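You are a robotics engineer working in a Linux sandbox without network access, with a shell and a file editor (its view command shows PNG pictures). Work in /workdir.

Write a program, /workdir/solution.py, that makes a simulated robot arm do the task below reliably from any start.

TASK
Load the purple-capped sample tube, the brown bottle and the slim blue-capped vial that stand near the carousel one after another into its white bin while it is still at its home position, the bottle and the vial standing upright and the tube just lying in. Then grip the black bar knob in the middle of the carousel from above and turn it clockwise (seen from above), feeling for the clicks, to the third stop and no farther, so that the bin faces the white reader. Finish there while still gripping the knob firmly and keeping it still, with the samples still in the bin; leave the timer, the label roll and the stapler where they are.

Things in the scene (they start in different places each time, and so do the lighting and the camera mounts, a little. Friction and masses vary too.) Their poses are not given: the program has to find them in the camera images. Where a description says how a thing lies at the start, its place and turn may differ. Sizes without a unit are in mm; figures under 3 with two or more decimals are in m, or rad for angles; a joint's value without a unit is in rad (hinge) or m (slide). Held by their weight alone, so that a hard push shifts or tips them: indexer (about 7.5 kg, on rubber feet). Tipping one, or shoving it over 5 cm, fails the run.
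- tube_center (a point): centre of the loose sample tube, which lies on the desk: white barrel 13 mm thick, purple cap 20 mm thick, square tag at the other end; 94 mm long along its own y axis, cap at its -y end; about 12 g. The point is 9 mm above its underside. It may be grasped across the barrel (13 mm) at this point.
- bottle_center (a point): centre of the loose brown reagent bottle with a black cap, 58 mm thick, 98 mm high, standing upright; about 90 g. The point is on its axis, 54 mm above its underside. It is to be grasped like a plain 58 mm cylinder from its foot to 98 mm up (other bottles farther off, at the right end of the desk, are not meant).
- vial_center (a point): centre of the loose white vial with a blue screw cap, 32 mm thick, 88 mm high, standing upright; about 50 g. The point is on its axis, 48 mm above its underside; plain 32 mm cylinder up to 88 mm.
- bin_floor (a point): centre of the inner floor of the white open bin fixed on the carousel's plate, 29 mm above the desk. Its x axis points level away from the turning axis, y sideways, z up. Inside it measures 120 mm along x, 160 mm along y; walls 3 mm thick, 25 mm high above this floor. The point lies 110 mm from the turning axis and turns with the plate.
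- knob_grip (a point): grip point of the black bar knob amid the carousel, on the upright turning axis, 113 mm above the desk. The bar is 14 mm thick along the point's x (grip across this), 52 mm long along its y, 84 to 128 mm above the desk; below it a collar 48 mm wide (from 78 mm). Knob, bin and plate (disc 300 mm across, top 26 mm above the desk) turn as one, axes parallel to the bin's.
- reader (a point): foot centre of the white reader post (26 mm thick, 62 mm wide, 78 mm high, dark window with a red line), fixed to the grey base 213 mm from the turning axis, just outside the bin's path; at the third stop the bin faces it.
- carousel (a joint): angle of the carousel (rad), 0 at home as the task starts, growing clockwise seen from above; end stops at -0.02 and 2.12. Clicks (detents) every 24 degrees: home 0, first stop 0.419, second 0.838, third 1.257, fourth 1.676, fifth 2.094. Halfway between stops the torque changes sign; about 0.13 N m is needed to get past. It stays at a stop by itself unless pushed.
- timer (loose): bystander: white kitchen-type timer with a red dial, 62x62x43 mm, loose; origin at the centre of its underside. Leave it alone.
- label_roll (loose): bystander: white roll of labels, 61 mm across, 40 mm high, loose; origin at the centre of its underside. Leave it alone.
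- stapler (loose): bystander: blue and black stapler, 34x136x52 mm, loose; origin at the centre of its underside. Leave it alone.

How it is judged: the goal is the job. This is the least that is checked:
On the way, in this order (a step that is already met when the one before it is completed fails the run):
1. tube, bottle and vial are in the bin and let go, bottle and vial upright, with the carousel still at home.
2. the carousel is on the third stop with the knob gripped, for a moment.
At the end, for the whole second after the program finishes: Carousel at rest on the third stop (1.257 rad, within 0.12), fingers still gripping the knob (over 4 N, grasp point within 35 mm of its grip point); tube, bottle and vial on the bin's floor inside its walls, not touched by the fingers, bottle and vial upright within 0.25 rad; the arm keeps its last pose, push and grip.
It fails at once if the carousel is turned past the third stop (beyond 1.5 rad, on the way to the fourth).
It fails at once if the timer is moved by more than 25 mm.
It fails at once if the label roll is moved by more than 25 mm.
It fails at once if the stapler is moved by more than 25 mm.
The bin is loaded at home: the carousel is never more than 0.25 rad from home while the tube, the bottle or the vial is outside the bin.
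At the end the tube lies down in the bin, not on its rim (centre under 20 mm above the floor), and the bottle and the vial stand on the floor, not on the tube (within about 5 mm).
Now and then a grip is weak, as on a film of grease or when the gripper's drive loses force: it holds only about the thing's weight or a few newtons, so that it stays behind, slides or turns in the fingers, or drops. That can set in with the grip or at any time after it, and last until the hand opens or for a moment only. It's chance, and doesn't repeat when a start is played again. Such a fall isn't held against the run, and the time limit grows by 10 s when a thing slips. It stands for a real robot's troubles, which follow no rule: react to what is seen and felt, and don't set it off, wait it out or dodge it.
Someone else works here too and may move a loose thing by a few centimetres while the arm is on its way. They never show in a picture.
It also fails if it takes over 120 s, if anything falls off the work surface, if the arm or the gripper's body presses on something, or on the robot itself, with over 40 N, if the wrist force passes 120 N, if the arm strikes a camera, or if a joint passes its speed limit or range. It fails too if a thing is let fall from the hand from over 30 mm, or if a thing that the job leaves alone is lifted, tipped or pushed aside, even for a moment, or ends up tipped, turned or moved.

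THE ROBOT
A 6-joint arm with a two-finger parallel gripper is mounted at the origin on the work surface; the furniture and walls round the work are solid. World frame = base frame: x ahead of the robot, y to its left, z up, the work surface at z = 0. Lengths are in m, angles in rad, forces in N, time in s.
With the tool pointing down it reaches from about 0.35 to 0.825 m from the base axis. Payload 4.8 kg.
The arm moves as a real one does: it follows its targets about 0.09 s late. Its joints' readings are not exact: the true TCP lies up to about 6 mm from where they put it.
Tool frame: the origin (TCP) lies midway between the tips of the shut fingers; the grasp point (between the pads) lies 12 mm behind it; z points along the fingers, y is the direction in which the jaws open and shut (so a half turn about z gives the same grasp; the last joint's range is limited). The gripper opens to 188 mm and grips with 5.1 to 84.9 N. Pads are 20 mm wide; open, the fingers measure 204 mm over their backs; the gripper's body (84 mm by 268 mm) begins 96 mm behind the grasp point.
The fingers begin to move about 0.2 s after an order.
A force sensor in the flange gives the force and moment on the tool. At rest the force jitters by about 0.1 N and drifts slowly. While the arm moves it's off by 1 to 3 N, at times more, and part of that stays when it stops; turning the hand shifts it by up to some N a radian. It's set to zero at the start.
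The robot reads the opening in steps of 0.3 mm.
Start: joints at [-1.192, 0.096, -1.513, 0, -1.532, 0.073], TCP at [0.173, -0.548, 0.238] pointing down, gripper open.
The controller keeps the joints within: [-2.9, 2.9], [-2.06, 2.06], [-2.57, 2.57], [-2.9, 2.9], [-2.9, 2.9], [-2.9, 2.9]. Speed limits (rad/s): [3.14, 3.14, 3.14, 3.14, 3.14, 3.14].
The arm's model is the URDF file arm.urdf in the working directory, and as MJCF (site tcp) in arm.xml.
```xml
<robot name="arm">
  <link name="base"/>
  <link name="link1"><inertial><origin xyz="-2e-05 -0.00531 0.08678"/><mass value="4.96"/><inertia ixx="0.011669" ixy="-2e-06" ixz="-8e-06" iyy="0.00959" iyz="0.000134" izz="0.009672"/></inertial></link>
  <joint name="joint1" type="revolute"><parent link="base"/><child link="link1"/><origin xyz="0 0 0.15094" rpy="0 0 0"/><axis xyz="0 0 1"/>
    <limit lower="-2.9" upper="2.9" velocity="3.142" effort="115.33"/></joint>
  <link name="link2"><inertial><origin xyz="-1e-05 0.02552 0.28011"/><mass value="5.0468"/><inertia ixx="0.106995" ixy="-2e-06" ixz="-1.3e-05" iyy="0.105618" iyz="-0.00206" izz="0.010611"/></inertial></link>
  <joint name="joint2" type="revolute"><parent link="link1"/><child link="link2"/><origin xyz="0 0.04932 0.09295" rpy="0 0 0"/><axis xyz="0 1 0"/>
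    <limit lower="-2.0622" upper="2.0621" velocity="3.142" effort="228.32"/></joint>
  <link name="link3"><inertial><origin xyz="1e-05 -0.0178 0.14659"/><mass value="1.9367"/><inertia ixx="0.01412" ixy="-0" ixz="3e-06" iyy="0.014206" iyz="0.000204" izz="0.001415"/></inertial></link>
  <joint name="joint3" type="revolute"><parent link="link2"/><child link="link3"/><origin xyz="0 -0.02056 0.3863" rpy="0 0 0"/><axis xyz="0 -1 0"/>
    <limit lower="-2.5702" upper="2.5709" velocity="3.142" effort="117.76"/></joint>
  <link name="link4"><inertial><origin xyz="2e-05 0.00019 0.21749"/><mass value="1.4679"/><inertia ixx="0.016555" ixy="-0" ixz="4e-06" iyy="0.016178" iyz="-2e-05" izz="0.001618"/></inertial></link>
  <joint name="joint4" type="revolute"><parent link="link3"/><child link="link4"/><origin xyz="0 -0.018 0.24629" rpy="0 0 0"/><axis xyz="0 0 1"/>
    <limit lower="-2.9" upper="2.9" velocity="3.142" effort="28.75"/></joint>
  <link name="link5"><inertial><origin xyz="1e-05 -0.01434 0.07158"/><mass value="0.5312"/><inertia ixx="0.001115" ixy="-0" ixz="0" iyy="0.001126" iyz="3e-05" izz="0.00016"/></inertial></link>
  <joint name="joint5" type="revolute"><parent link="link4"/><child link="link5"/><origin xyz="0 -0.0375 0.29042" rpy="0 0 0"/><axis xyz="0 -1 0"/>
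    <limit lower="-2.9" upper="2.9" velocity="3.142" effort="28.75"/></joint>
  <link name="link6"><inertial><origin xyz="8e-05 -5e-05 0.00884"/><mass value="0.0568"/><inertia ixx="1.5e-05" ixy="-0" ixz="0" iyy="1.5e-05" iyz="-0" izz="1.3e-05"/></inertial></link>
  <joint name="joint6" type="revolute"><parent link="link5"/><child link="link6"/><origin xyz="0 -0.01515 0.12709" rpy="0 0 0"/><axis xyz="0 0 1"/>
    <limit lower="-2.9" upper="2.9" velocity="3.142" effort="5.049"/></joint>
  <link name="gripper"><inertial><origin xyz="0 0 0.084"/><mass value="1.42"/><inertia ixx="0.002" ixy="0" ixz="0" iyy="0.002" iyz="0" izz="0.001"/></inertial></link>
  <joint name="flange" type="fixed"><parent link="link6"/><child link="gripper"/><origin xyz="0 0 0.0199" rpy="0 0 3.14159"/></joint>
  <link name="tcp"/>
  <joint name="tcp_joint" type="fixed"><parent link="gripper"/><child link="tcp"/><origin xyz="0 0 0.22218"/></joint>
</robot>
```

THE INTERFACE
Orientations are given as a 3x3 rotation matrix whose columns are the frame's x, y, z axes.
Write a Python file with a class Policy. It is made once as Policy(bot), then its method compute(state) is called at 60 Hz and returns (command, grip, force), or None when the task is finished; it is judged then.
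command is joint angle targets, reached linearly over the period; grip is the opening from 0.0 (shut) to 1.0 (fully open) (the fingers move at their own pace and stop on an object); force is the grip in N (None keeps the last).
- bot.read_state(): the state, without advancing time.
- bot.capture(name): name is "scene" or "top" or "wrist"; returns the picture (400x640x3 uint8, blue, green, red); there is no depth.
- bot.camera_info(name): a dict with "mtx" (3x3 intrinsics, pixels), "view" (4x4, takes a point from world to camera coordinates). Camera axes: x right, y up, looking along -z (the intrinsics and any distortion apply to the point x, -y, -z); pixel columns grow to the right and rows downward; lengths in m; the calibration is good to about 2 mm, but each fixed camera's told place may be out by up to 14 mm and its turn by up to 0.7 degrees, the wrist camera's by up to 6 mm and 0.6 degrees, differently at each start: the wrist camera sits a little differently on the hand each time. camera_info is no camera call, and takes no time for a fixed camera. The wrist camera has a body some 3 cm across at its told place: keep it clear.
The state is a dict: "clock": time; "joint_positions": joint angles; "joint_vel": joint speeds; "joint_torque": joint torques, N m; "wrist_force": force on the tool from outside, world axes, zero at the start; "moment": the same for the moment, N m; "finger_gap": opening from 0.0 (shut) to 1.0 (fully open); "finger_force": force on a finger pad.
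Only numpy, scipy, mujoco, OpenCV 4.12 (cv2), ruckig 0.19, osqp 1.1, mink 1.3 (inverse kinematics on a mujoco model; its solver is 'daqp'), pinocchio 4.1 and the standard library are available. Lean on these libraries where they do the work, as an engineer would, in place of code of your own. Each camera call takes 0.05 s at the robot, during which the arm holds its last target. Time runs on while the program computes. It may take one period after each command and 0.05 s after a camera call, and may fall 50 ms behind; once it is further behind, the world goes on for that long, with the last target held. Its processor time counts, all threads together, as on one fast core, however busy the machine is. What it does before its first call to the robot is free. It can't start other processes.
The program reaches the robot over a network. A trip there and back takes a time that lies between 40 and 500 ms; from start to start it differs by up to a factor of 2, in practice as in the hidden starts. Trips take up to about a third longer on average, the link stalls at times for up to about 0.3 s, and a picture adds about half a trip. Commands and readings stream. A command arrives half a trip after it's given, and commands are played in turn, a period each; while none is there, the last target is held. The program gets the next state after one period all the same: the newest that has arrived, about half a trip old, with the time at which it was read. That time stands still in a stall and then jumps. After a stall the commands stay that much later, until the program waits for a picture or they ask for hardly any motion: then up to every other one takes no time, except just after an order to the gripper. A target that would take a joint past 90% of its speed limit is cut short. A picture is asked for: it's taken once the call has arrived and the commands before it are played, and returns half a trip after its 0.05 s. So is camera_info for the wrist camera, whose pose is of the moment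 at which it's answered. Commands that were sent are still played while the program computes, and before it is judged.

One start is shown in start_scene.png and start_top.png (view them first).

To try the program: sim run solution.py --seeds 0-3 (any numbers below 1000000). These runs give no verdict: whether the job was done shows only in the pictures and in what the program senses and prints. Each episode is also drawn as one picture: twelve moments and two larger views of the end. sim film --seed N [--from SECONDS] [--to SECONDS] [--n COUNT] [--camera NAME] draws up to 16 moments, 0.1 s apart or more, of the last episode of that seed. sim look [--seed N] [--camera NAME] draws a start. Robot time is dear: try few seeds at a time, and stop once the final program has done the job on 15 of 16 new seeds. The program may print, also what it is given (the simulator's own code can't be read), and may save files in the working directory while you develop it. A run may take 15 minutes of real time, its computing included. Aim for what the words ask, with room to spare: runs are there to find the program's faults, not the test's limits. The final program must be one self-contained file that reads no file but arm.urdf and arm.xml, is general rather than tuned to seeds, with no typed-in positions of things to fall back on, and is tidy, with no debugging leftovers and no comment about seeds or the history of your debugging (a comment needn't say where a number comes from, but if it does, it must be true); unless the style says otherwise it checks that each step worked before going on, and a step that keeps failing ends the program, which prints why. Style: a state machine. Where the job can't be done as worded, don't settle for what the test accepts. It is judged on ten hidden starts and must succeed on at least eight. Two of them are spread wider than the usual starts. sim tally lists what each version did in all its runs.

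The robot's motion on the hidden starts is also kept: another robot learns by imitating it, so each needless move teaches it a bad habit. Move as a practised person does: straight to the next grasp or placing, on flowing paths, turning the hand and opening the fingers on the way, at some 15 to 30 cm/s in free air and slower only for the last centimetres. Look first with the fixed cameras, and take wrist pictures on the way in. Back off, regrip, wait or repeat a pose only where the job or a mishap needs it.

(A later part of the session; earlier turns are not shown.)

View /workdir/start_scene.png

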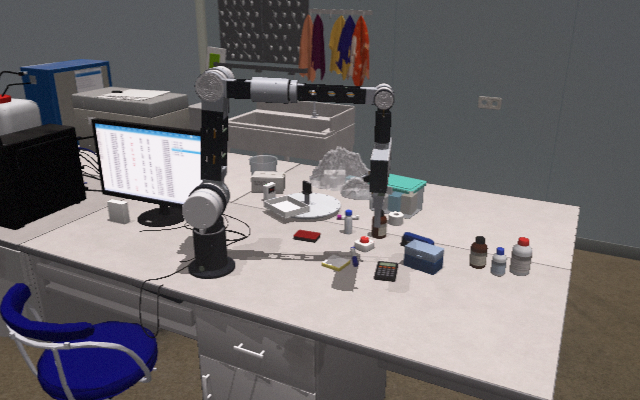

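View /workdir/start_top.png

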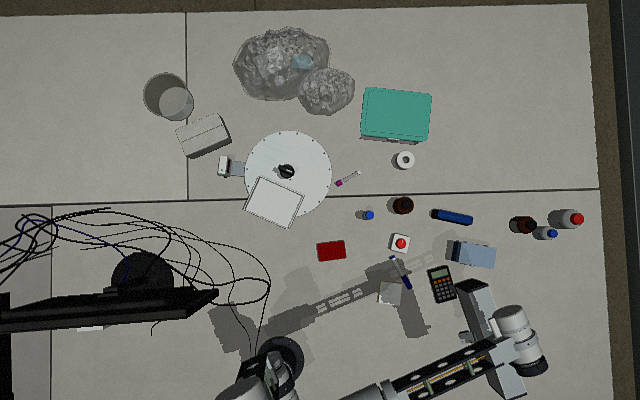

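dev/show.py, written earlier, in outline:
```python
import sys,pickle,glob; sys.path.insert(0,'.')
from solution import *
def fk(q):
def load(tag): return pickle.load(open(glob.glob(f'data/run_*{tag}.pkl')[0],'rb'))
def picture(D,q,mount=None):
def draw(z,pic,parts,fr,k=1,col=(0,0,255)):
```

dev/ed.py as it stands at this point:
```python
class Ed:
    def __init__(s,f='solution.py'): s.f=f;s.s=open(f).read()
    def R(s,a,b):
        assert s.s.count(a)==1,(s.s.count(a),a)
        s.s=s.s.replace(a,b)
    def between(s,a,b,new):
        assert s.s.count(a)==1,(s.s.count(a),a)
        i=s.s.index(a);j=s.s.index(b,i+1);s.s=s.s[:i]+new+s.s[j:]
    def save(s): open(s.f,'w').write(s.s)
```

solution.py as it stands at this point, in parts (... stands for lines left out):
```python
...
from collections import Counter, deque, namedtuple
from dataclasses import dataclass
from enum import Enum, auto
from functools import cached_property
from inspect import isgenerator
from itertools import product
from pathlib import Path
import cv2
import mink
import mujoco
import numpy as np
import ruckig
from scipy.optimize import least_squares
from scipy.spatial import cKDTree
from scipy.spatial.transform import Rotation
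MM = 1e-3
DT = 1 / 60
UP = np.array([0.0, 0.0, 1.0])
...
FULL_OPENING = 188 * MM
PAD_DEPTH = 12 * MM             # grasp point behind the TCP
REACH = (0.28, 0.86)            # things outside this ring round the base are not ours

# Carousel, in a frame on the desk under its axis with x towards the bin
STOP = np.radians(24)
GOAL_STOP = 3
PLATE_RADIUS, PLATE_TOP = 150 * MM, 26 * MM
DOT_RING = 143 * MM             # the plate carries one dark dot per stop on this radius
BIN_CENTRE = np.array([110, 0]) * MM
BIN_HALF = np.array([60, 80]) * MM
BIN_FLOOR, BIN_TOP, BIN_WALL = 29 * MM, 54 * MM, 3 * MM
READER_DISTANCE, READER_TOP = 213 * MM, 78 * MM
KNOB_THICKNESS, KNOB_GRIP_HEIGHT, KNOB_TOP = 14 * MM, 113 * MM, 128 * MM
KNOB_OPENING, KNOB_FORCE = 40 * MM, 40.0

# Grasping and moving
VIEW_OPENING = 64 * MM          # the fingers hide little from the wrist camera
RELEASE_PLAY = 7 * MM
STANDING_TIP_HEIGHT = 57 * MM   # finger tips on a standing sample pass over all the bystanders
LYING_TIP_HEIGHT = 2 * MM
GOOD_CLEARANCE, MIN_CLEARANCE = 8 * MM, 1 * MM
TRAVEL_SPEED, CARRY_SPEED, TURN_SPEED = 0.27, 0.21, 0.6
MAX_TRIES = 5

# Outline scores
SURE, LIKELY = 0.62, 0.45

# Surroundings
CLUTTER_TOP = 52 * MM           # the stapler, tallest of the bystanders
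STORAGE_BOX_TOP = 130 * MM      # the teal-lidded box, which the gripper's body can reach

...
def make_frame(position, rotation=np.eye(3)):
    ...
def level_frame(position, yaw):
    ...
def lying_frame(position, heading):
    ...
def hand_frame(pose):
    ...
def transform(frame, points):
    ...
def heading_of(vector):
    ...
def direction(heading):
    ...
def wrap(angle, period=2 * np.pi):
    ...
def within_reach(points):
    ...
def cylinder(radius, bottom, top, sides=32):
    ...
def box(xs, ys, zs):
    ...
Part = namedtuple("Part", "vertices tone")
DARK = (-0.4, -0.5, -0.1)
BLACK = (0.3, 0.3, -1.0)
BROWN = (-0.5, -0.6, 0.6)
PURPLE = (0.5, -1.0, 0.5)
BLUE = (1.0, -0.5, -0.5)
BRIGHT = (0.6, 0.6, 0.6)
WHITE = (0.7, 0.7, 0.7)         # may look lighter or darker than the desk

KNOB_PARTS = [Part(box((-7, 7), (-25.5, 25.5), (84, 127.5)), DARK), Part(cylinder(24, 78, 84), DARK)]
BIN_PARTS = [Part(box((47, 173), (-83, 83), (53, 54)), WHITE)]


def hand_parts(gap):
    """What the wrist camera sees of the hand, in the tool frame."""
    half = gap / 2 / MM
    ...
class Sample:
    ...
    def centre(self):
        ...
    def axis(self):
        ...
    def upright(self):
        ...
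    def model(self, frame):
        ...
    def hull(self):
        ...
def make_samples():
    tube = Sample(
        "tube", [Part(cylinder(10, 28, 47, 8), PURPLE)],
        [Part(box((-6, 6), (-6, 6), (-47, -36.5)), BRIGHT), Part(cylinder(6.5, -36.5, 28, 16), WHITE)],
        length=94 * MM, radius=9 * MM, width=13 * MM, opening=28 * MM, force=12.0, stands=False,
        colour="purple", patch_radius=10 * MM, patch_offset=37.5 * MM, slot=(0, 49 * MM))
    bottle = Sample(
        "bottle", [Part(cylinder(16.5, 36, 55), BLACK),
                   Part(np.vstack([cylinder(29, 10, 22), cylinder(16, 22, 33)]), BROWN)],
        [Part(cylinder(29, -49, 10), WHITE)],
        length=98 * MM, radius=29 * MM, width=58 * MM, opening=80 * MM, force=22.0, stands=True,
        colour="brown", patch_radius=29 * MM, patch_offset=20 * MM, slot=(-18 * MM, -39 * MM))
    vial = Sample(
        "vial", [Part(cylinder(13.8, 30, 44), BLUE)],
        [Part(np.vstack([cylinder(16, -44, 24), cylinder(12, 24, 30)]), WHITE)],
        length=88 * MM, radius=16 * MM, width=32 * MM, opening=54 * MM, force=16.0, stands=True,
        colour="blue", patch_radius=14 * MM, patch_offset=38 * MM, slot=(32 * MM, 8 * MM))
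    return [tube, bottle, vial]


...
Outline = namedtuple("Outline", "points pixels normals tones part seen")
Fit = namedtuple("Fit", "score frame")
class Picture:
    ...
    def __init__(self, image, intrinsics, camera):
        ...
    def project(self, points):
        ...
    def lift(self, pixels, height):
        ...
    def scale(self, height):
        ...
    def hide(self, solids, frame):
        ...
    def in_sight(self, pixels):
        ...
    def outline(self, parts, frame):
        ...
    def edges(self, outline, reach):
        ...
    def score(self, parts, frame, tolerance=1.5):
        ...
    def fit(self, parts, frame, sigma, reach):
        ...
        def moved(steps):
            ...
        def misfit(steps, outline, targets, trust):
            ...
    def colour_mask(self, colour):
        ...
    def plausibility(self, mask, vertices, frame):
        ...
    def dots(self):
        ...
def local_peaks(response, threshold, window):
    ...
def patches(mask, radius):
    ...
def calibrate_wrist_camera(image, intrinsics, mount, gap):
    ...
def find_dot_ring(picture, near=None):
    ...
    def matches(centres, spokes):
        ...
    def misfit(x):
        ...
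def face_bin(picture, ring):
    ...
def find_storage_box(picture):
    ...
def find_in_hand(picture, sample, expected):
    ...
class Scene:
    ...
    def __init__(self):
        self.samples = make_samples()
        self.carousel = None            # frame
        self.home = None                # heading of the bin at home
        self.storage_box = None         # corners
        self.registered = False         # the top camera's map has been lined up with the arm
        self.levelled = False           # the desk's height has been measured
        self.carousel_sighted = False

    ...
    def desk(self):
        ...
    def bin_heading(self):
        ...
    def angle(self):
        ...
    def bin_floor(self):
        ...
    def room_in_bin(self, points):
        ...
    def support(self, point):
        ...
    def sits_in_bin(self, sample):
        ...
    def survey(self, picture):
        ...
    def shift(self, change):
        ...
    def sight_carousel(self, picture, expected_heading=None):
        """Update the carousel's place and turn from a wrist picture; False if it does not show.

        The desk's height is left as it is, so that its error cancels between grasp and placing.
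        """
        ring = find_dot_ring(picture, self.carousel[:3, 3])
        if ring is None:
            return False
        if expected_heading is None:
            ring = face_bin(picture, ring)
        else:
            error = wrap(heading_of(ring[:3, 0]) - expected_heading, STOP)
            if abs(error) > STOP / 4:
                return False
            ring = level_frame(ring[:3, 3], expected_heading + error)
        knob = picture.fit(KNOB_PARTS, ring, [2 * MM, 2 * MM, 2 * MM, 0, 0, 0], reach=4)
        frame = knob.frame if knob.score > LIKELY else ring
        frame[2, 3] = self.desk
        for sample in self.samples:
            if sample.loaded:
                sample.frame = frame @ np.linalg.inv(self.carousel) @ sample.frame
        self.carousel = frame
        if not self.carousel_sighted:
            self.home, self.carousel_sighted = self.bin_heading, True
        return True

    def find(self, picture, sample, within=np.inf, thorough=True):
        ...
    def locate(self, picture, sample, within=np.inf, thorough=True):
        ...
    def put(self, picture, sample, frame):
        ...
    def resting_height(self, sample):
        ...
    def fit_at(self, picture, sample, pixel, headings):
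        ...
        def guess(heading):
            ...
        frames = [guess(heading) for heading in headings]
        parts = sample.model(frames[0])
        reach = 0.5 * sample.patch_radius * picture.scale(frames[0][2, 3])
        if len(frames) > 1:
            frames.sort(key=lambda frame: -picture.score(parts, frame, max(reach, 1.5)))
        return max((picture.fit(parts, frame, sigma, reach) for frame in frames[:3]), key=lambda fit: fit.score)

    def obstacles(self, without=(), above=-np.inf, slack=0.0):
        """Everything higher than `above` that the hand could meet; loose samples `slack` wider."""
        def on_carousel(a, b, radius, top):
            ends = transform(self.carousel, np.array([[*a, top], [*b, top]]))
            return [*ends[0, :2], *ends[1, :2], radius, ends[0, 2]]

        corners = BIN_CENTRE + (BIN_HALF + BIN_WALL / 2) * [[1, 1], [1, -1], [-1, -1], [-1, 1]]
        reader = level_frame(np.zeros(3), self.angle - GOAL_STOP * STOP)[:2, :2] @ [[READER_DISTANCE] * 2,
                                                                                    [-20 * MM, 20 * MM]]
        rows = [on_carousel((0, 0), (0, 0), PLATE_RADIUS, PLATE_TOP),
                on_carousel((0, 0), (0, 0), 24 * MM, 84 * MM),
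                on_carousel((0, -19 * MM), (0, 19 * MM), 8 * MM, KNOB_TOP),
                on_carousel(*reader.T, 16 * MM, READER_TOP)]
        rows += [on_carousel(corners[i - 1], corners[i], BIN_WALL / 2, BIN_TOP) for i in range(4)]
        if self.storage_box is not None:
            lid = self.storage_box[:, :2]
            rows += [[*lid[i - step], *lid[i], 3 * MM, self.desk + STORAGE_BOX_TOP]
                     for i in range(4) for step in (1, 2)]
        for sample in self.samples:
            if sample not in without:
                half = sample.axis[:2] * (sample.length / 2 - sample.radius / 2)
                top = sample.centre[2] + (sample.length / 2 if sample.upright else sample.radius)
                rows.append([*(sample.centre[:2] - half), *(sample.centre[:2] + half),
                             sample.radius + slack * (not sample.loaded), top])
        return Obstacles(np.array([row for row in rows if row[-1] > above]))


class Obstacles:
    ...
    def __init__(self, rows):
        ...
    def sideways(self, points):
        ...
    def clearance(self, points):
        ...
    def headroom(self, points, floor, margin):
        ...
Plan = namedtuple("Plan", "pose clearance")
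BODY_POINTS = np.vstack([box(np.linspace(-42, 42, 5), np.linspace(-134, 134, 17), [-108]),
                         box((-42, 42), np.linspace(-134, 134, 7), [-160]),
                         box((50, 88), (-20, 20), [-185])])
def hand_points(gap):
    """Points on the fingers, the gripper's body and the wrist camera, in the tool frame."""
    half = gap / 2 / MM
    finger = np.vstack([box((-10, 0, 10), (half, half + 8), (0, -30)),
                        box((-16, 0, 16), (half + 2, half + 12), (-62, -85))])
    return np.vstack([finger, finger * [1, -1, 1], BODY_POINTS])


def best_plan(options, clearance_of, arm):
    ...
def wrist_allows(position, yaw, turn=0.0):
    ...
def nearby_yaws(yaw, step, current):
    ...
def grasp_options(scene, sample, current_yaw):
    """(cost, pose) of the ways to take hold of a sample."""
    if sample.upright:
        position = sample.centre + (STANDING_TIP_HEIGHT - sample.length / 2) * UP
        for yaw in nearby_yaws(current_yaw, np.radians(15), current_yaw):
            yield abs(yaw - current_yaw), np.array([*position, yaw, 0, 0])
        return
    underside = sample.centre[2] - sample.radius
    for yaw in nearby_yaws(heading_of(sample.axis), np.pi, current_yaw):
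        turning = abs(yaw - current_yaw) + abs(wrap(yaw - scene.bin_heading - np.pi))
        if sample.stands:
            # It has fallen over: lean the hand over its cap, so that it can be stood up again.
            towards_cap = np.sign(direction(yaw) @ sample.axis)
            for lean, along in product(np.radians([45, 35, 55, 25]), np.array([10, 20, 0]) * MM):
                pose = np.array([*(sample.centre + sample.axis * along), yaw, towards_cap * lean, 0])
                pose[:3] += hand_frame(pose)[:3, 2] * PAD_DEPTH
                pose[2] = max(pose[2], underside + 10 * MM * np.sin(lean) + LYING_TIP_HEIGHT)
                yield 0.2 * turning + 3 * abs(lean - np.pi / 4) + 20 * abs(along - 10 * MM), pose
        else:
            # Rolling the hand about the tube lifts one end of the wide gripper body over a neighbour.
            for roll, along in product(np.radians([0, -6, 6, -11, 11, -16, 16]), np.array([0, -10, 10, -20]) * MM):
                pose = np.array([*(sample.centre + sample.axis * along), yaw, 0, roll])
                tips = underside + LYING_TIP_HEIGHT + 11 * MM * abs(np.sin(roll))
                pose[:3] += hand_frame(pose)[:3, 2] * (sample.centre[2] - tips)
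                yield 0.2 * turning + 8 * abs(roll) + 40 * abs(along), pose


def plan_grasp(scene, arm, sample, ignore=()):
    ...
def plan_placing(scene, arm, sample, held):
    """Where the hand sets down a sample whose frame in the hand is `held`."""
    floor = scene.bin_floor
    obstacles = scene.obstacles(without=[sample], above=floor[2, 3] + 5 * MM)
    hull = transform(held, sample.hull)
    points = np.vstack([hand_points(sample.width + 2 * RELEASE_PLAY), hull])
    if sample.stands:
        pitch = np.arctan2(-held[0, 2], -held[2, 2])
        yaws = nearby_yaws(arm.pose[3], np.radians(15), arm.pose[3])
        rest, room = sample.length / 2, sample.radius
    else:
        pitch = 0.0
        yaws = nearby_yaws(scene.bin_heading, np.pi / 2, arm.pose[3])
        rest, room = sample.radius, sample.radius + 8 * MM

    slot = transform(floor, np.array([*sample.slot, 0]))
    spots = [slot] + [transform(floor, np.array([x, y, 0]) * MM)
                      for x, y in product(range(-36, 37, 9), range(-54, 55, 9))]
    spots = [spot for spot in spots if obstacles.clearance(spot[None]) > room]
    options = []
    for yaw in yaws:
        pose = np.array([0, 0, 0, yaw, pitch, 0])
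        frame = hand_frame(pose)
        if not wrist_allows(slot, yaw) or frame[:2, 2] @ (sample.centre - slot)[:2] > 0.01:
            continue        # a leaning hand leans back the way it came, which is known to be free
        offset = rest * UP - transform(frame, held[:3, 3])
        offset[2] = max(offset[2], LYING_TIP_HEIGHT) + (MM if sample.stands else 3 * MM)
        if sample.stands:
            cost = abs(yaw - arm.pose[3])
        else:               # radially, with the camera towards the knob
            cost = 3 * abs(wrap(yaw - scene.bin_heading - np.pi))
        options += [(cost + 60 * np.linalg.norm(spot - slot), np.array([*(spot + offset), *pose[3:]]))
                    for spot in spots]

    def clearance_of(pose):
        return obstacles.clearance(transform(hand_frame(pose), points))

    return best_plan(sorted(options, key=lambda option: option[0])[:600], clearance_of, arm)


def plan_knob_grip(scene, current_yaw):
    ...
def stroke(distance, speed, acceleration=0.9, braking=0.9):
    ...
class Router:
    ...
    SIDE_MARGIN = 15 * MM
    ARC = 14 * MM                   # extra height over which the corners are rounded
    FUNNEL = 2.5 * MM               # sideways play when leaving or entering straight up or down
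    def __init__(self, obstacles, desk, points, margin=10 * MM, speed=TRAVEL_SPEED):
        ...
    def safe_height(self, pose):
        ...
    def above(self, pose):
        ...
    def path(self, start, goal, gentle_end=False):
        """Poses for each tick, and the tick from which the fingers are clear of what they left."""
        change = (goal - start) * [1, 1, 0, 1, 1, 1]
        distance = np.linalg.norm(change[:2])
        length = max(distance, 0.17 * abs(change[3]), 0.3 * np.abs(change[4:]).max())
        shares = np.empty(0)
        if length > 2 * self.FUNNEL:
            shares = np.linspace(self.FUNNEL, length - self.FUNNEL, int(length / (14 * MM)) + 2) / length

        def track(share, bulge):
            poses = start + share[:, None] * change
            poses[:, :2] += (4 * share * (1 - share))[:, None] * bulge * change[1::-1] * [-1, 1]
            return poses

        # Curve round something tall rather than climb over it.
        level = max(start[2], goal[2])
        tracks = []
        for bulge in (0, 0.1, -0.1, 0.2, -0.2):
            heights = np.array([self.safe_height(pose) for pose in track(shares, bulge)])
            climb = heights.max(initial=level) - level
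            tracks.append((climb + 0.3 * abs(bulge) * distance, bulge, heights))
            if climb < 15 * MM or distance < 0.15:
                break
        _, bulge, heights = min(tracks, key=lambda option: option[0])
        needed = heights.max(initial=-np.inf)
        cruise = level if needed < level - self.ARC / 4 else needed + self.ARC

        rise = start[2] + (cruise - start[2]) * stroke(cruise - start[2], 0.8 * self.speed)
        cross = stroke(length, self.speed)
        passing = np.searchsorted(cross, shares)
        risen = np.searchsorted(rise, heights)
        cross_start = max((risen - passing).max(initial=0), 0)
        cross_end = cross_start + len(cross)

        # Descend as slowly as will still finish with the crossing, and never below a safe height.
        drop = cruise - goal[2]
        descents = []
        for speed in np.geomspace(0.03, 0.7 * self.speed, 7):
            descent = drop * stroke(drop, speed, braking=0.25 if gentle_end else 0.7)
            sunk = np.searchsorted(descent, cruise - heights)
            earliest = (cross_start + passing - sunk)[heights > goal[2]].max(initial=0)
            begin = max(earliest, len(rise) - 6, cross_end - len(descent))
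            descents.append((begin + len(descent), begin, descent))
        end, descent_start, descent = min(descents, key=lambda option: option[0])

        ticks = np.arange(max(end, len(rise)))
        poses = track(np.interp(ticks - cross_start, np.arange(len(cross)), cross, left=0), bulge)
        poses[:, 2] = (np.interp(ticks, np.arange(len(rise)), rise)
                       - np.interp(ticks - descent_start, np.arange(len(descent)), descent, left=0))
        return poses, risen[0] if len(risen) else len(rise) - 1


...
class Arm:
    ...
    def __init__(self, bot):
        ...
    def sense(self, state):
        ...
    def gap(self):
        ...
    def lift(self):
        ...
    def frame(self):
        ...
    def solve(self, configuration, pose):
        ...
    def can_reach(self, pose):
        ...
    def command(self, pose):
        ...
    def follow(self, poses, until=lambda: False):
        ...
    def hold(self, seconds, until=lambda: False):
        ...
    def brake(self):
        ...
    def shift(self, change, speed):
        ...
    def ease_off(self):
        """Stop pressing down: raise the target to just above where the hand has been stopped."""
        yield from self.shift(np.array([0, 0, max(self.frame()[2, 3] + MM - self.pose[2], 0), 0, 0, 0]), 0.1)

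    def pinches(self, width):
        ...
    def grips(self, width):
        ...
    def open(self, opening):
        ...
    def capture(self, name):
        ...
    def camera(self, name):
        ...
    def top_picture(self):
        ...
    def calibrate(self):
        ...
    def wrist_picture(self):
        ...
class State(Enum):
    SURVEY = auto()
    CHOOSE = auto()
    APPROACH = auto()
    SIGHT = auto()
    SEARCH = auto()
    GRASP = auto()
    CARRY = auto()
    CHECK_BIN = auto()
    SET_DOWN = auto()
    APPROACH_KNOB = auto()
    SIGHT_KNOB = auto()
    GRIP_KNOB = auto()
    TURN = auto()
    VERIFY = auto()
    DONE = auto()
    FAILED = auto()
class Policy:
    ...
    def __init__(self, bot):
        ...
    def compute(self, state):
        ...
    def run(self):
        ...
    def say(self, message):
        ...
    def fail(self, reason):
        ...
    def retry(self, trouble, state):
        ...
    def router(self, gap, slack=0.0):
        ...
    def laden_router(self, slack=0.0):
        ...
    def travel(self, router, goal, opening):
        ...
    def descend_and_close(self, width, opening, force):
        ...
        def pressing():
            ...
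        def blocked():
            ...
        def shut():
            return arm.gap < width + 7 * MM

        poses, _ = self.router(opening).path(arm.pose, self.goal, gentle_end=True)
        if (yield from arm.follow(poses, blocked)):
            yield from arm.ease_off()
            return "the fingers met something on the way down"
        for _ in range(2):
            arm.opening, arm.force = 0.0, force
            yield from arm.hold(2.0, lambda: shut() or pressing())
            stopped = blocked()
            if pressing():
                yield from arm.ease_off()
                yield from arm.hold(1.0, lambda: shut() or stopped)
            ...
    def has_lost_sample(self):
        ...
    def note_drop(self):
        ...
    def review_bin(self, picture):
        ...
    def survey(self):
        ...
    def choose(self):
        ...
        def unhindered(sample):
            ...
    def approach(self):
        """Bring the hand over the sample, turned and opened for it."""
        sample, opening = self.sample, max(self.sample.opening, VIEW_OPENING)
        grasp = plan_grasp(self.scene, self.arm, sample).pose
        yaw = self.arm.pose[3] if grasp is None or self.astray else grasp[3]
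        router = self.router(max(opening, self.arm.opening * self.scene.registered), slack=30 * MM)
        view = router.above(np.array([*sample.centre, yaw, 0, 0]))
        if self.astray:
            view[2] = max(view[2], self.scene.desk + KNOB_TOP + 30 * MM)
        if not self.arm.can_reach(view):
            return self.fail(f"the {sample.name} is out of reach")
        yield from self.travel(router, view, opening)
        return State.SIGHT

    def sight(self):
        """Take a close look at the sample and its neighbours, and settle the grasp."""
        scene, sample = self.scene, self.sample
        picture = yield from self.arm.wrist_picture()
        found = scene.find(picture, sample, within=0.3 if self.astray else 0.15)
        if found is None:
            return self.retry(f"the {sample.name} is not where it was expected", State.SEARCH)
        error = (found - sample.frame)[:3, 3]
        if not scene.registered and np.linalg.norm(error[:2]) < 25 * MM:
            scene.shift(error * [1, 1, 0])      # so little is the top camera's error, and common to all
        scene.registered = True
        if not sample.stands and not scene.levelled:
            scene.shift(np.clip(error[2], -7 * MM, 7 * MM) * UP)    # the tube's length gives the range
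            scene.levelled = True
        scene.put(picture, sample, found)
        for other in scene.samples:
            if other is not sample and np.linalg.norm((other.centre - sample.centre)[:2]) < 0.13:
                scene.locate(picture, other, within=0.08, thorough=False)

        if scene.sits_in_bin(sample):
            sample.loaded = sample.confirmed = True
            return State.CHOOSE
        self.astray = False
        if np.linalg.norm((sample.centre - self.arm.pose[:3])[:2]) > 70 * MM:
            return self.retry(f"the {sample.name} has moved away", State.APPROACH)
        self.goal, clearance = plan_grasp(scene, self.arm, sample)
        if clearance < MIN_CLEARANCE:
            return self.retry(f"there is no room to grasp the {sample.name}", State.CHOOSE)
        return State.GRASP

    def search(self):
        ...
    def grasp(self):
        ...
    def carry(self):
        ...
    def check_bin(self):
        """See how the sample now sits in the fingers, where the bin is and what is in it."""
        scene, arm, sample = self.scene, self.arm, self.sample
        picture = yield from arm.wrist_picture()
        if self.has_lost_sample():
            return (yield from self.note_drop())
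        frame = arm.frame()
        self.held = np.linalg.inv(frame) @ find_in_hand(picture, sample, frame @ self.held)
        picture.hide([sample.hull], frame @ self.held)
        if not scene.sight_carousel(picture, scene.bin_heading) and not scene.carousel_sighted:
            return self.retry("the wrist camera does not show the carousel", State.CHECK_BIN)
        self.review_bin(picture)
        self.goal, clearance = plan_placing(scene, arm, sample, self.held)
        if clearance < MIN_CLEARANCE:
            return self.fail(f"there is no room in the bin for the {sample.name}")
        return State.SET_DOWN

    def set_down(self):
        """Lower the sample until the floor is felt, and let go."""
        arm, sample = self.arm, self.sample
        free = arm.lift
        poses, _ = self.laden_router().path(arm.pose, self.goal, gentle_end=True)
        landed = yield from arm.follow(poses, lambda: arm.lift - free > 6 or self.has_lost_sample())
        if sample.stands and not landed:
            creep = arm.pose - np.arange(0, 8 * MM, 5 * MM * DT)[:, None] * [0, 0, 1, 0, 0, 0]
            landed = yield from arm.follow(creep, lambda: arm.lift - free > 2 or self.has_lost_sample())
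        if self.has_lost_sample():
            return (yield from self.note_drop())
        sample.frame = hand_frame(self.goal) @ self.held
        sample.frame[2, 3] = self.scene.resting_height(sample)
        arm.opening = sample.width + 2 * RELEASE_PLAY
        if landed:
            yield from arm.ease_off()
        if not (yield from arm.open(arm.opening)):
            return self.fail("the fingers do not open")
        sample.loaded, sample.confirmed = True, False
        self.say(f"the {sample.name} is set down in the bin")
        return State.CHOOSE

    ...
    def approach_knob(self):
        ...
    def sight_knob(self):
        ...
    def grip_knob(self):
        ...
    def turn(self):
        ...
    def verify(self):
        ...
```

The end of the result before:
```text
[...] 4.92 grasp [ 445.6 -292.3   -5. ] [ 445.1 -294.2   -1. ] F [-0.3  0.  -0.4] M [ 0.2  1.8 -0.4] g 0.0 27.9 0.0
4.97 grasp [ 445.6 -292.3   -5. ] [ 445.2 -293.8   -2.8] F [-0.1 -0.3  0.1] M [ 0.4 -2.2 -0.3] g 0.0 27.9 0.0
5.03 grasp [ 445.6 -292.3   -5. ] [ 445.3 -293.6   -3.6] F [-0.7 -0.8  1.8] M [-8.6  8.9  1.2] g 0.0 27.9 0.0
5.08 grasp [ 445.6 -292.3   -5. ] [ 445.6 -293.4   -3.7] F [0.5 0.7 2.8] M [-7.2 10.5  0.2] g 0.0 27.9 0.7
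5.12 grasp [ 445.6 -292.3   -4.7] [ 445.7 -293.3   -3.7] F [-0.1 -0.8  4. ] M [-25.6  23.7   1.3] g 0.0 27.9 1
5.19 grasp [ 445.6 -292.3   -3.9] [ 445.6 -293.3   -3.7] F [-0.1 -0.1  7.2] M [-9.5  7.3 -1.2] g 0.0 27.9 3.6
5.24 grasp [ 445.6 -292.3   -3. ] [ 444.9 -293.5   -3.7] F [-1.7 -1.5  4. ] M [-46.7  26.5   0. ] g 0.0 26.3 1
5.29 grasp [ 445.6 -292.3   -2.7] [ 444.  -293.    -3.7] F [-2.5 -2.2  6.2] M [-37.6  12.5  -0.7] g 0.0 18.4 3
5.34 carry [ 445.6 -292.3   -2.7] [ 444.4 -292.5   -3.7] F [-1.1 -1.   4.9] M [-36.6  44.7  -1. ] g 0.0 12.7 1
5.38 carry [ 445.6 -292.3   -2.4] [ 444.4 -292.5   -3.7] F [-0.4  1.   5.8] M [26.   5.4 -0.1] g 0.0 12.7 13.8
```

```bash
cd /workdir; cat > dev/shape.py <<'E'
from show import *
np.set_printoptions(precision=2)
TRUE={'5965':-2.7,'6720':-.2,'7385':-.8,'5374':-3.5}
def shear(v,k): v=v.copy();v[:,0]+=k*(.0375-v[:,2]);return v
MODELS={
'tube':([10,28,47,6.5,6,-47,-36.5,.04],lambda p:[Part(cylinder(p[0],p[1],p[2],8),PURPLE),Part(shear(box((-p[4],p[4]),(-p[4],p[4]),(p[5],p[6])),p[7]),BRIGHT),Part(shear(cylinder(p[3],p[6],p[1],16),p[7]),WHITE)],[2,2,.001,1,1,3,1,.03]),
'vial':([13.8,30,44],lambda p:[Part(cylinder(*p),BLUE)],[2,4,4]),
'bottle':([16.5,33,49,29,8,20,16],lambda p:[Part(cylinder(*p[:3]),BLACK),Part(np.vstack([cylinder(*p[3:6]),cylinder(p[6],p[5],p[1])]),BROWN)],[2,5,5,2,8,8,1]),
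'knob':([7,25.5,127.5,24,78,84,1.5],lambda p:[Part(np.vstack([box((-p[0],p[0]),(-p[1],p[1]),(84,p[2]-p[6])),box((-p[0]+p[6],p[0]-p[6]),(-p[1]+p[6],p[1]-p[6]),[p[2]])]),DARK),Part(cylinder(*p[3:6]),DARK)],[1,1,1,1,3,3,1])}
for name in sys.argv[1:]:
    p0,mk,sg=MODELS[name];p0=np.array(p0,float);obs=[]
    for tag,dk in TRUE.items():
        D=load(tag);sm=[s for s in make_samples() if s.name==name]
        for q in D['pics'][2:]:
            A=q.get('after')
            if not A or q['st']['clock']>36: continue
            if tag=='5965' and q['phase']!='sight': continue
            pic=picture(D,q);dz=dk*MM-A['desk']
            if name=='knob': f=A['car'].copy()
            elif q['phase']=='check_bin' and q['sample']==name:
                if name=='tube': continue
                f=fk(q['st']['joint_positions'])@A['held']
            else: f=A['fr'][name].copy()
            f[2,3]+=dz
            if name=='tube' and f[2,3]>.02 and q['phase']=='check_bin': continue
            if pic.outline(mk(p0),f).seen<.7: continue
            ft=pic.fit(mk(p0),f,[.01,.01,.002,0,0,.1*(name=='tube')],7)
            if ft.score>.3: obs.append([pic,f[2,3],ft.frame,tag+q['phase']+q['sample']])
    p=p0.copy();n=len(p)
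    def fr(o,x): return make_frame(o[2][:3,3]+x[:3]*MM,cv2.Rodrigues(np.array([0,0,x[3]*.01*(name=='tube')]))[0]@o[2][:3,:3])
    for R in(4,3,2,2):
        T=[]
        for o in obs:
            ol=o[0].outline(mk(p),o[2]);off,tr=o[0].edges(ol,R);T.append((ol.pixels+ol.normals*off[:,None],tr,ol.part))
        def res(x):
            parts=mk(x[:n]);r=[(x[:n]-p0)/sg]
            for k,(o,(t,tr,pa)) in enumerate(zip(obs,T)):
                f=fr(o,x[n+4*k:n+4*k+4]);r.append([(f[2,3]-o[1])/.0008,x[n+4*k+3]*.01])
                for j,part in enumerate(parts):
                    px=o[0].project(transform(f,part.vertices));h=px[cv2.convexHull(px.astype(np.float32),returnPoints=False)[:,0]];e=np.roll(h,-1,0)-h;nn=e[:,::-1]*[1,-1]/(np.hypot(*e.T)[:,None]+1e-9)
                    dd=(t[pa==j]@nn.T-(h*nn).sum(1)).max(1)/.5;r.append(np.sign(dd)*np.sqrt(np.log1p(dd**2))*tr[pa==j])
            return np.concatenate(r)
        x=least_squares(res,np.r_[p,np.zeros(4*len(obs))],max_nfev=8,x_scale='jac').x;p=x[:n]
        for k,o in enumerate(obs): o[2]=fr(o,x[n+4*k:n+4*k+4])
    print(name,p)
    for o in obs:
        f=o[0].fit(mk(p),o[2],[.01,.01,.005,0,0,.1*(name=='tube')],3);print('  ',o[3],'%.2f'%f.score,'dz %.1f'%((f.frame[2,3]-o[1])*1e3))
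E
for n in tube vial bottle knob; do OMP_NUM_THREADS=1 python3 dev/shape.py $n > data/shape_$n.txt 2>&1 & done; wait; cat data/shape_*.txt
```

```text
bottle [16.68 34.9  51.42 29.43  5.19 17.22 16.  ]
   5965sightbottle 0.96 dz 1.2
   6720sightbottle 0.80 dz -0.9
   6720check_binbottle 0.64 dz 0.4
   6720check_binvial 0.80 dz 0.3
   6720sight_knobvial 0.77 dz -2.5
   7385sightbottle 0.83 dz -3.0
   7385check_binbottle 0.71 dz -3.2
   7385check_binvial 0.91 dz 1.1
   7385sight_knobvial 0.78 dz -0.7
   5374sightbottle 0.90 dz 1.1
   5374check_binbottle 0.84 dz 2.7
   5374check_binvial 0.82 dz 3.3
   5374sight_knobvial 0.89 dz 0.5
knob [  6.34  24.39 129.56  22.99  84.27  84.27   0.  ]
   6720check_bintube 0.85 dz -1.5
   6720check_binbottle 0.88 dz -0.2
   6720sight_knobvial 0.86 dz -2.5
   7385check_bintube 0.89 dz -0.2
   7385check_binbottle 0.85 dz -0.4
   7385sight_knobvial 0.81 dz -1.6
   5374check_bintube 0.85 dz 2.3
   5374check_binbottle 0.83 dz 2.4
   5374sight_knobvial 0.79 dz 1.1
tube [  9.73  29.89  47.     6.18   5.09 -43.69 -33.73  -0.03]
   5965sighttube 0.79 dz 0.0
   6720sighttube 0.72 dz -0.9
   6720sight_knobvial 0.55 dz -2.5
   7385sighttube 0.73 dz -0.2
   7385sight_knobvial 0.61 dz 1.0
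   5374sighttube 0.83 dz -0.4
   5374sight_knobvial 0.57 dz 5.5
vial [13.61 29.8  44.78]
   5965sightbottle 0.96 dz -1.5
   5965sightvial 0.97 dz 2.2
   6720sightbottle 0.93 dz -2.9
   6720sightvial 0.95 dz -3.8
   6720sight_knobvial 0.96 dz -0.7
   7385sightvial 0.98 dz 1.2
   7385sight_knobvial 0.96 dz 0.9
   5374sightvial 0.91 dz 1.5
   5374sight_knobvial 0.89 dz 3.4
```

```bash
cd /workdir; sed -i 's/-47,-36.5,.04\]/-44,-34,.0]/; s/\[2,2,.001,1,1,3,1,.03\]/[2,2,.001,1,1,3,1,.00001]/' dev/shape.py; OMP_NUM_THREADS=1 python3 dev/shape.py tube
python3 - <<'E'
import sys;sys.path.insert(0,'dev')
from ed import Ed
e=Ed();R=e.R
R("REACH = (","TIP_DEPTH = 3.5 * MM            # the finger tips, as seen and felt, end this short of the TCP\nREACH = (")
R("DOT_RING = 143","DOT_RING = 142")
R("KNOB_OPENING, KNOB_FORCE = 40 * MM, 40.0","KNOB_OPENING, KNOB_FORCE = 40 * MM, 75.0")
R("0.27, 0.21, 0.6","0.27, 0.21, 0.4")
R("box((-7, 7), (-25.5, 25.5), (84, 127.5)), DARK), Part(cylinder(24, 78, 84), DARK)","box((-6.5, 6.5), (-24.7, 24.7), (84, 128)), DARK), Part(cylinder(23.1, 82, 84), DARK)")
R("cylinder(10, 28, 47, 8)","cylinder(9.7, 28.4, 45.5, 8)")
R("box((-6, 6), (-6, 6), (-47, -36.5)), BRIGHT), Part(cylinder(6.5, -36.5, 28, 16)","box((-5.2, 5.2), (-5.2, 5.2), (-45.6, -35.5)), BRIGHT), Part(cylinder(6.3, -35.5, 28.4, 16)")
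R("patch_offset=37.5 * MM","patch_offset=37 * MM")
R("cylinder(16.5, 36, 55)","cylinder(16.7, 35, 51.3)")
R("cylinder(29, 10, 22), cylinder(16, 22, 33)","cylinder(29.4, 5, 17), cylinder(16, 17, 35)")
R("cylinder(29, -49, 10)","cylinder(29, -49, 5)")
R("cylinder(13.8, 30, 44)","cylinder(13.6, 30, 44.6)")
R("(half, half + 8), (0, -30))","(half, half + 8), (-TIP_DEPTH / MM, -30))")
R("(STANDING_TIP_HEIGHT - sample.length / 2)","(STANDING_TIP_HEIGHT - TIP_DEPTH - sample.length / 2)")
R("underside + 10 * MM * np.sin(lean) + LYING_TIP_HEIGHT)","underside + LYING_TIP_HEIGHT + 10 * MM * np.sin(lean) - TIP_DEPTH * np.cos(lean))")
R("(sample.centre[2] - tips)","(sample.centre[2] - tips + TIP_DEPTH)")
R("max(offset[2], LYING_TIP_HEIGHT) + (MM if sample.stands else 3 * MM)","max(offset[2], LYING_TIP_HEIGHT - TIP_DEPTH) + (2 * MM if sample.stands else 4 * MM)")
R("np.arange(0, 8 * MM, 5 * MM * DT)","np.arange(0, 10 * MM, 6 * MM * DT)")
# registration
R('''        self.registered = False         # the top camera's map has been lined up with the arm
''','')
R("        self.carousel_sighted = False\n","        self.registered = False         # the wrist camera has confirmed where the carousel is\n")
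R('''        self.carousel = frame
        if not self.carousel_sighted:
            self.home, self.carousel_sighted = self.bin_heading, True
        return True
''','''        if not self.registered:
            self.shift((frame - self.carousel)[:3, 3])      # the top camera's error is common to all
            self.home, self.registered = heading_of(frame[:3, 0]), True
        self.carousel = frame
        return True
''')
e.between("        found = scene.find(picture","        for other in scene.samples",'''        if not scene.registered:
            scene.sight_carousel(picture, scene.bin_heading)
        found = scene.find(picture, sample, within=0.3 if self.astray else 0.15)
        if found is None:
            return self.retry(f"the {sample.name} is not where it was expected", State.SEARCH)
        if not sample.stands and not scene.levelled:
            # The tube is long enough for its size in the picture to give its height.
            scene.shift(np.clip(found[2, 3] - sample.centre[2], -6 * MM, 6 * MM) * UP)
            scene.levelled = True
        scene.put(picture, sample, found)
''')
R("and not scene.carousel_sighted:","and not scene.registered:")
R("self.router(max(opening, self.arm.opening * self.scene.registered), slack","self.router(opening, slack")
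R('''            return [*ends[0, :2], *ends[1, :2], radius, ends[0, 2]]

''','''            return [*ends[0, :2], *ends[1, :2], radius + doubt, ends[0, 2]]

        doubt = 0.0 if self.registered else TOP_CAMERA_ERROR
''')
R("*lid[i], 3 * MM,","*lid[i], 3 * MM + doubt,")
R("# Outline scores","TOP_CAMERA_ERROR = 15 * MM\n\n# Outline scores")
R("MAX_TRIES = 5\n\n","MAX_TRIES = 5\n")
R("above=floor[2, 3] + 5 * MM)","above=floor[2, 3] + 5 * MM, exact=True)")
R("above=-np.inf, slack=0.0):","above=-np.inf, slack=0.0, exact=False):")
R("0.0 if self.registered else","0.0 if self.registered or exact else")
R("cross = stroke(length, self.speed)","acceleration = np.clip(15 * length, 0.15, 0.9)      # the arm tracks brisk short moves poorly\n        cross = stroke(length, self.speed, acceleration, acceleration)")
R('''            if pressing():
                yield from arm.ease_off()
''','''            if pressing():
                yield from arm.ease_off()
''')
R("max(self.frame()[2, 3] + MM - self.pose[2], 0)","max(self.frame()[2, 3] + 1.5 * MM - self.pose[2], 0)")
e.save()
E
time sim run dev/wrap.py --seeds 4-5,8 
```

```text
tube [  9.71  29.93  47.     6.1    5.15 -44.28 -33.61  -0.  ]
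   5965sighttube 0.80 dz 1.7
   6720sighttube 0.70 dz -1.8
   6720sight_knobvial 0.57 dz -3.7
   7385sighttube 0.72 dz 1.6
   7385sight_knobvial 0.59 dz 3.1
   5374sighttube 0.85 dz 1.0
   5374sight_knobvial 0.56 dz 9.0
seed 4: ran (44.18 s, 1.04 s of it while the program computed)
  peaks (forces smoothed over 0.04 s; joint_speed as a share of its limit): {'wrist_N': 15.15, 'joint_speed': 0.58}
  printed:
    [ 10.7 s] the tube is set down in the bin
    [ 21.5 s] the bottle is set down in the bin
    [ 30.8 s] the vial is set down in the bin
    [ 33.1 s] the bottle is not seen to sit in the bin; trying again
    [ 42.5 s] angle 1.257 [(np.True_, np.True_), (True, True), (np.True_, np.True_)]
    saved 1799222535572
seed 5: ran (29.52 s, 0.36 s of it while the program computed)
  peaks (forces smoothed over 0.04 s; joint_speed as a share of its limit): {'wrist_N': 13.06, 'joint_speed': 0.33}
  printed:
    [  7.6 s] tube: the fingers missed; trying again
    [ 12.7 s] tube: the fingers missed; trying again
    [ 17.8 s] tube: the fingers missed; trying again
    [ 22.9 s] tube: the fingers missed; trying again
    [ 27.9 s] giving up: tube: the fingers missed, 5 times
    saved 1799222502229
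seed 8: ran (58.81 s, 2.11 s of it while the program computed)
  peaks (forces smoothed over 0.04 s; joint_speed as a share of its limit): {'wrist_N': 31.98, 'joint_speed': 0.56}; upsets: ['tube was moved 16 mm at 3.6 s']
  printed:
    [ 11.3 s] the tube is set down in the bin
    [ 22.6 s] the bottle is set down in the bin
    [ 32.4 s] the vial is set down in the bin
    [ 34.8 s] the bottle is not seen to sit in the bin; trying again
    [ 36.4 s] the bottle is not where it was expected; trying again
    [ 42.8 s] the bottle is not where it was expected; trying again
    [ 57.0 s] angle 0.835 [(np.True_, np.True_), (True, True), (np.True_, np.True_)]
    saved 1799222566272
seed 4 drawn, picture: /workdir/pics/film_11_4.png
seed 5 drawn, picture: /workdir/pics/film_11_5.png
seed 8 drawn, picture: /workdir/pics/film_11_8.png
3 run

real	2m11.523s
user	0m0.037s
sys	0m0.011s
```

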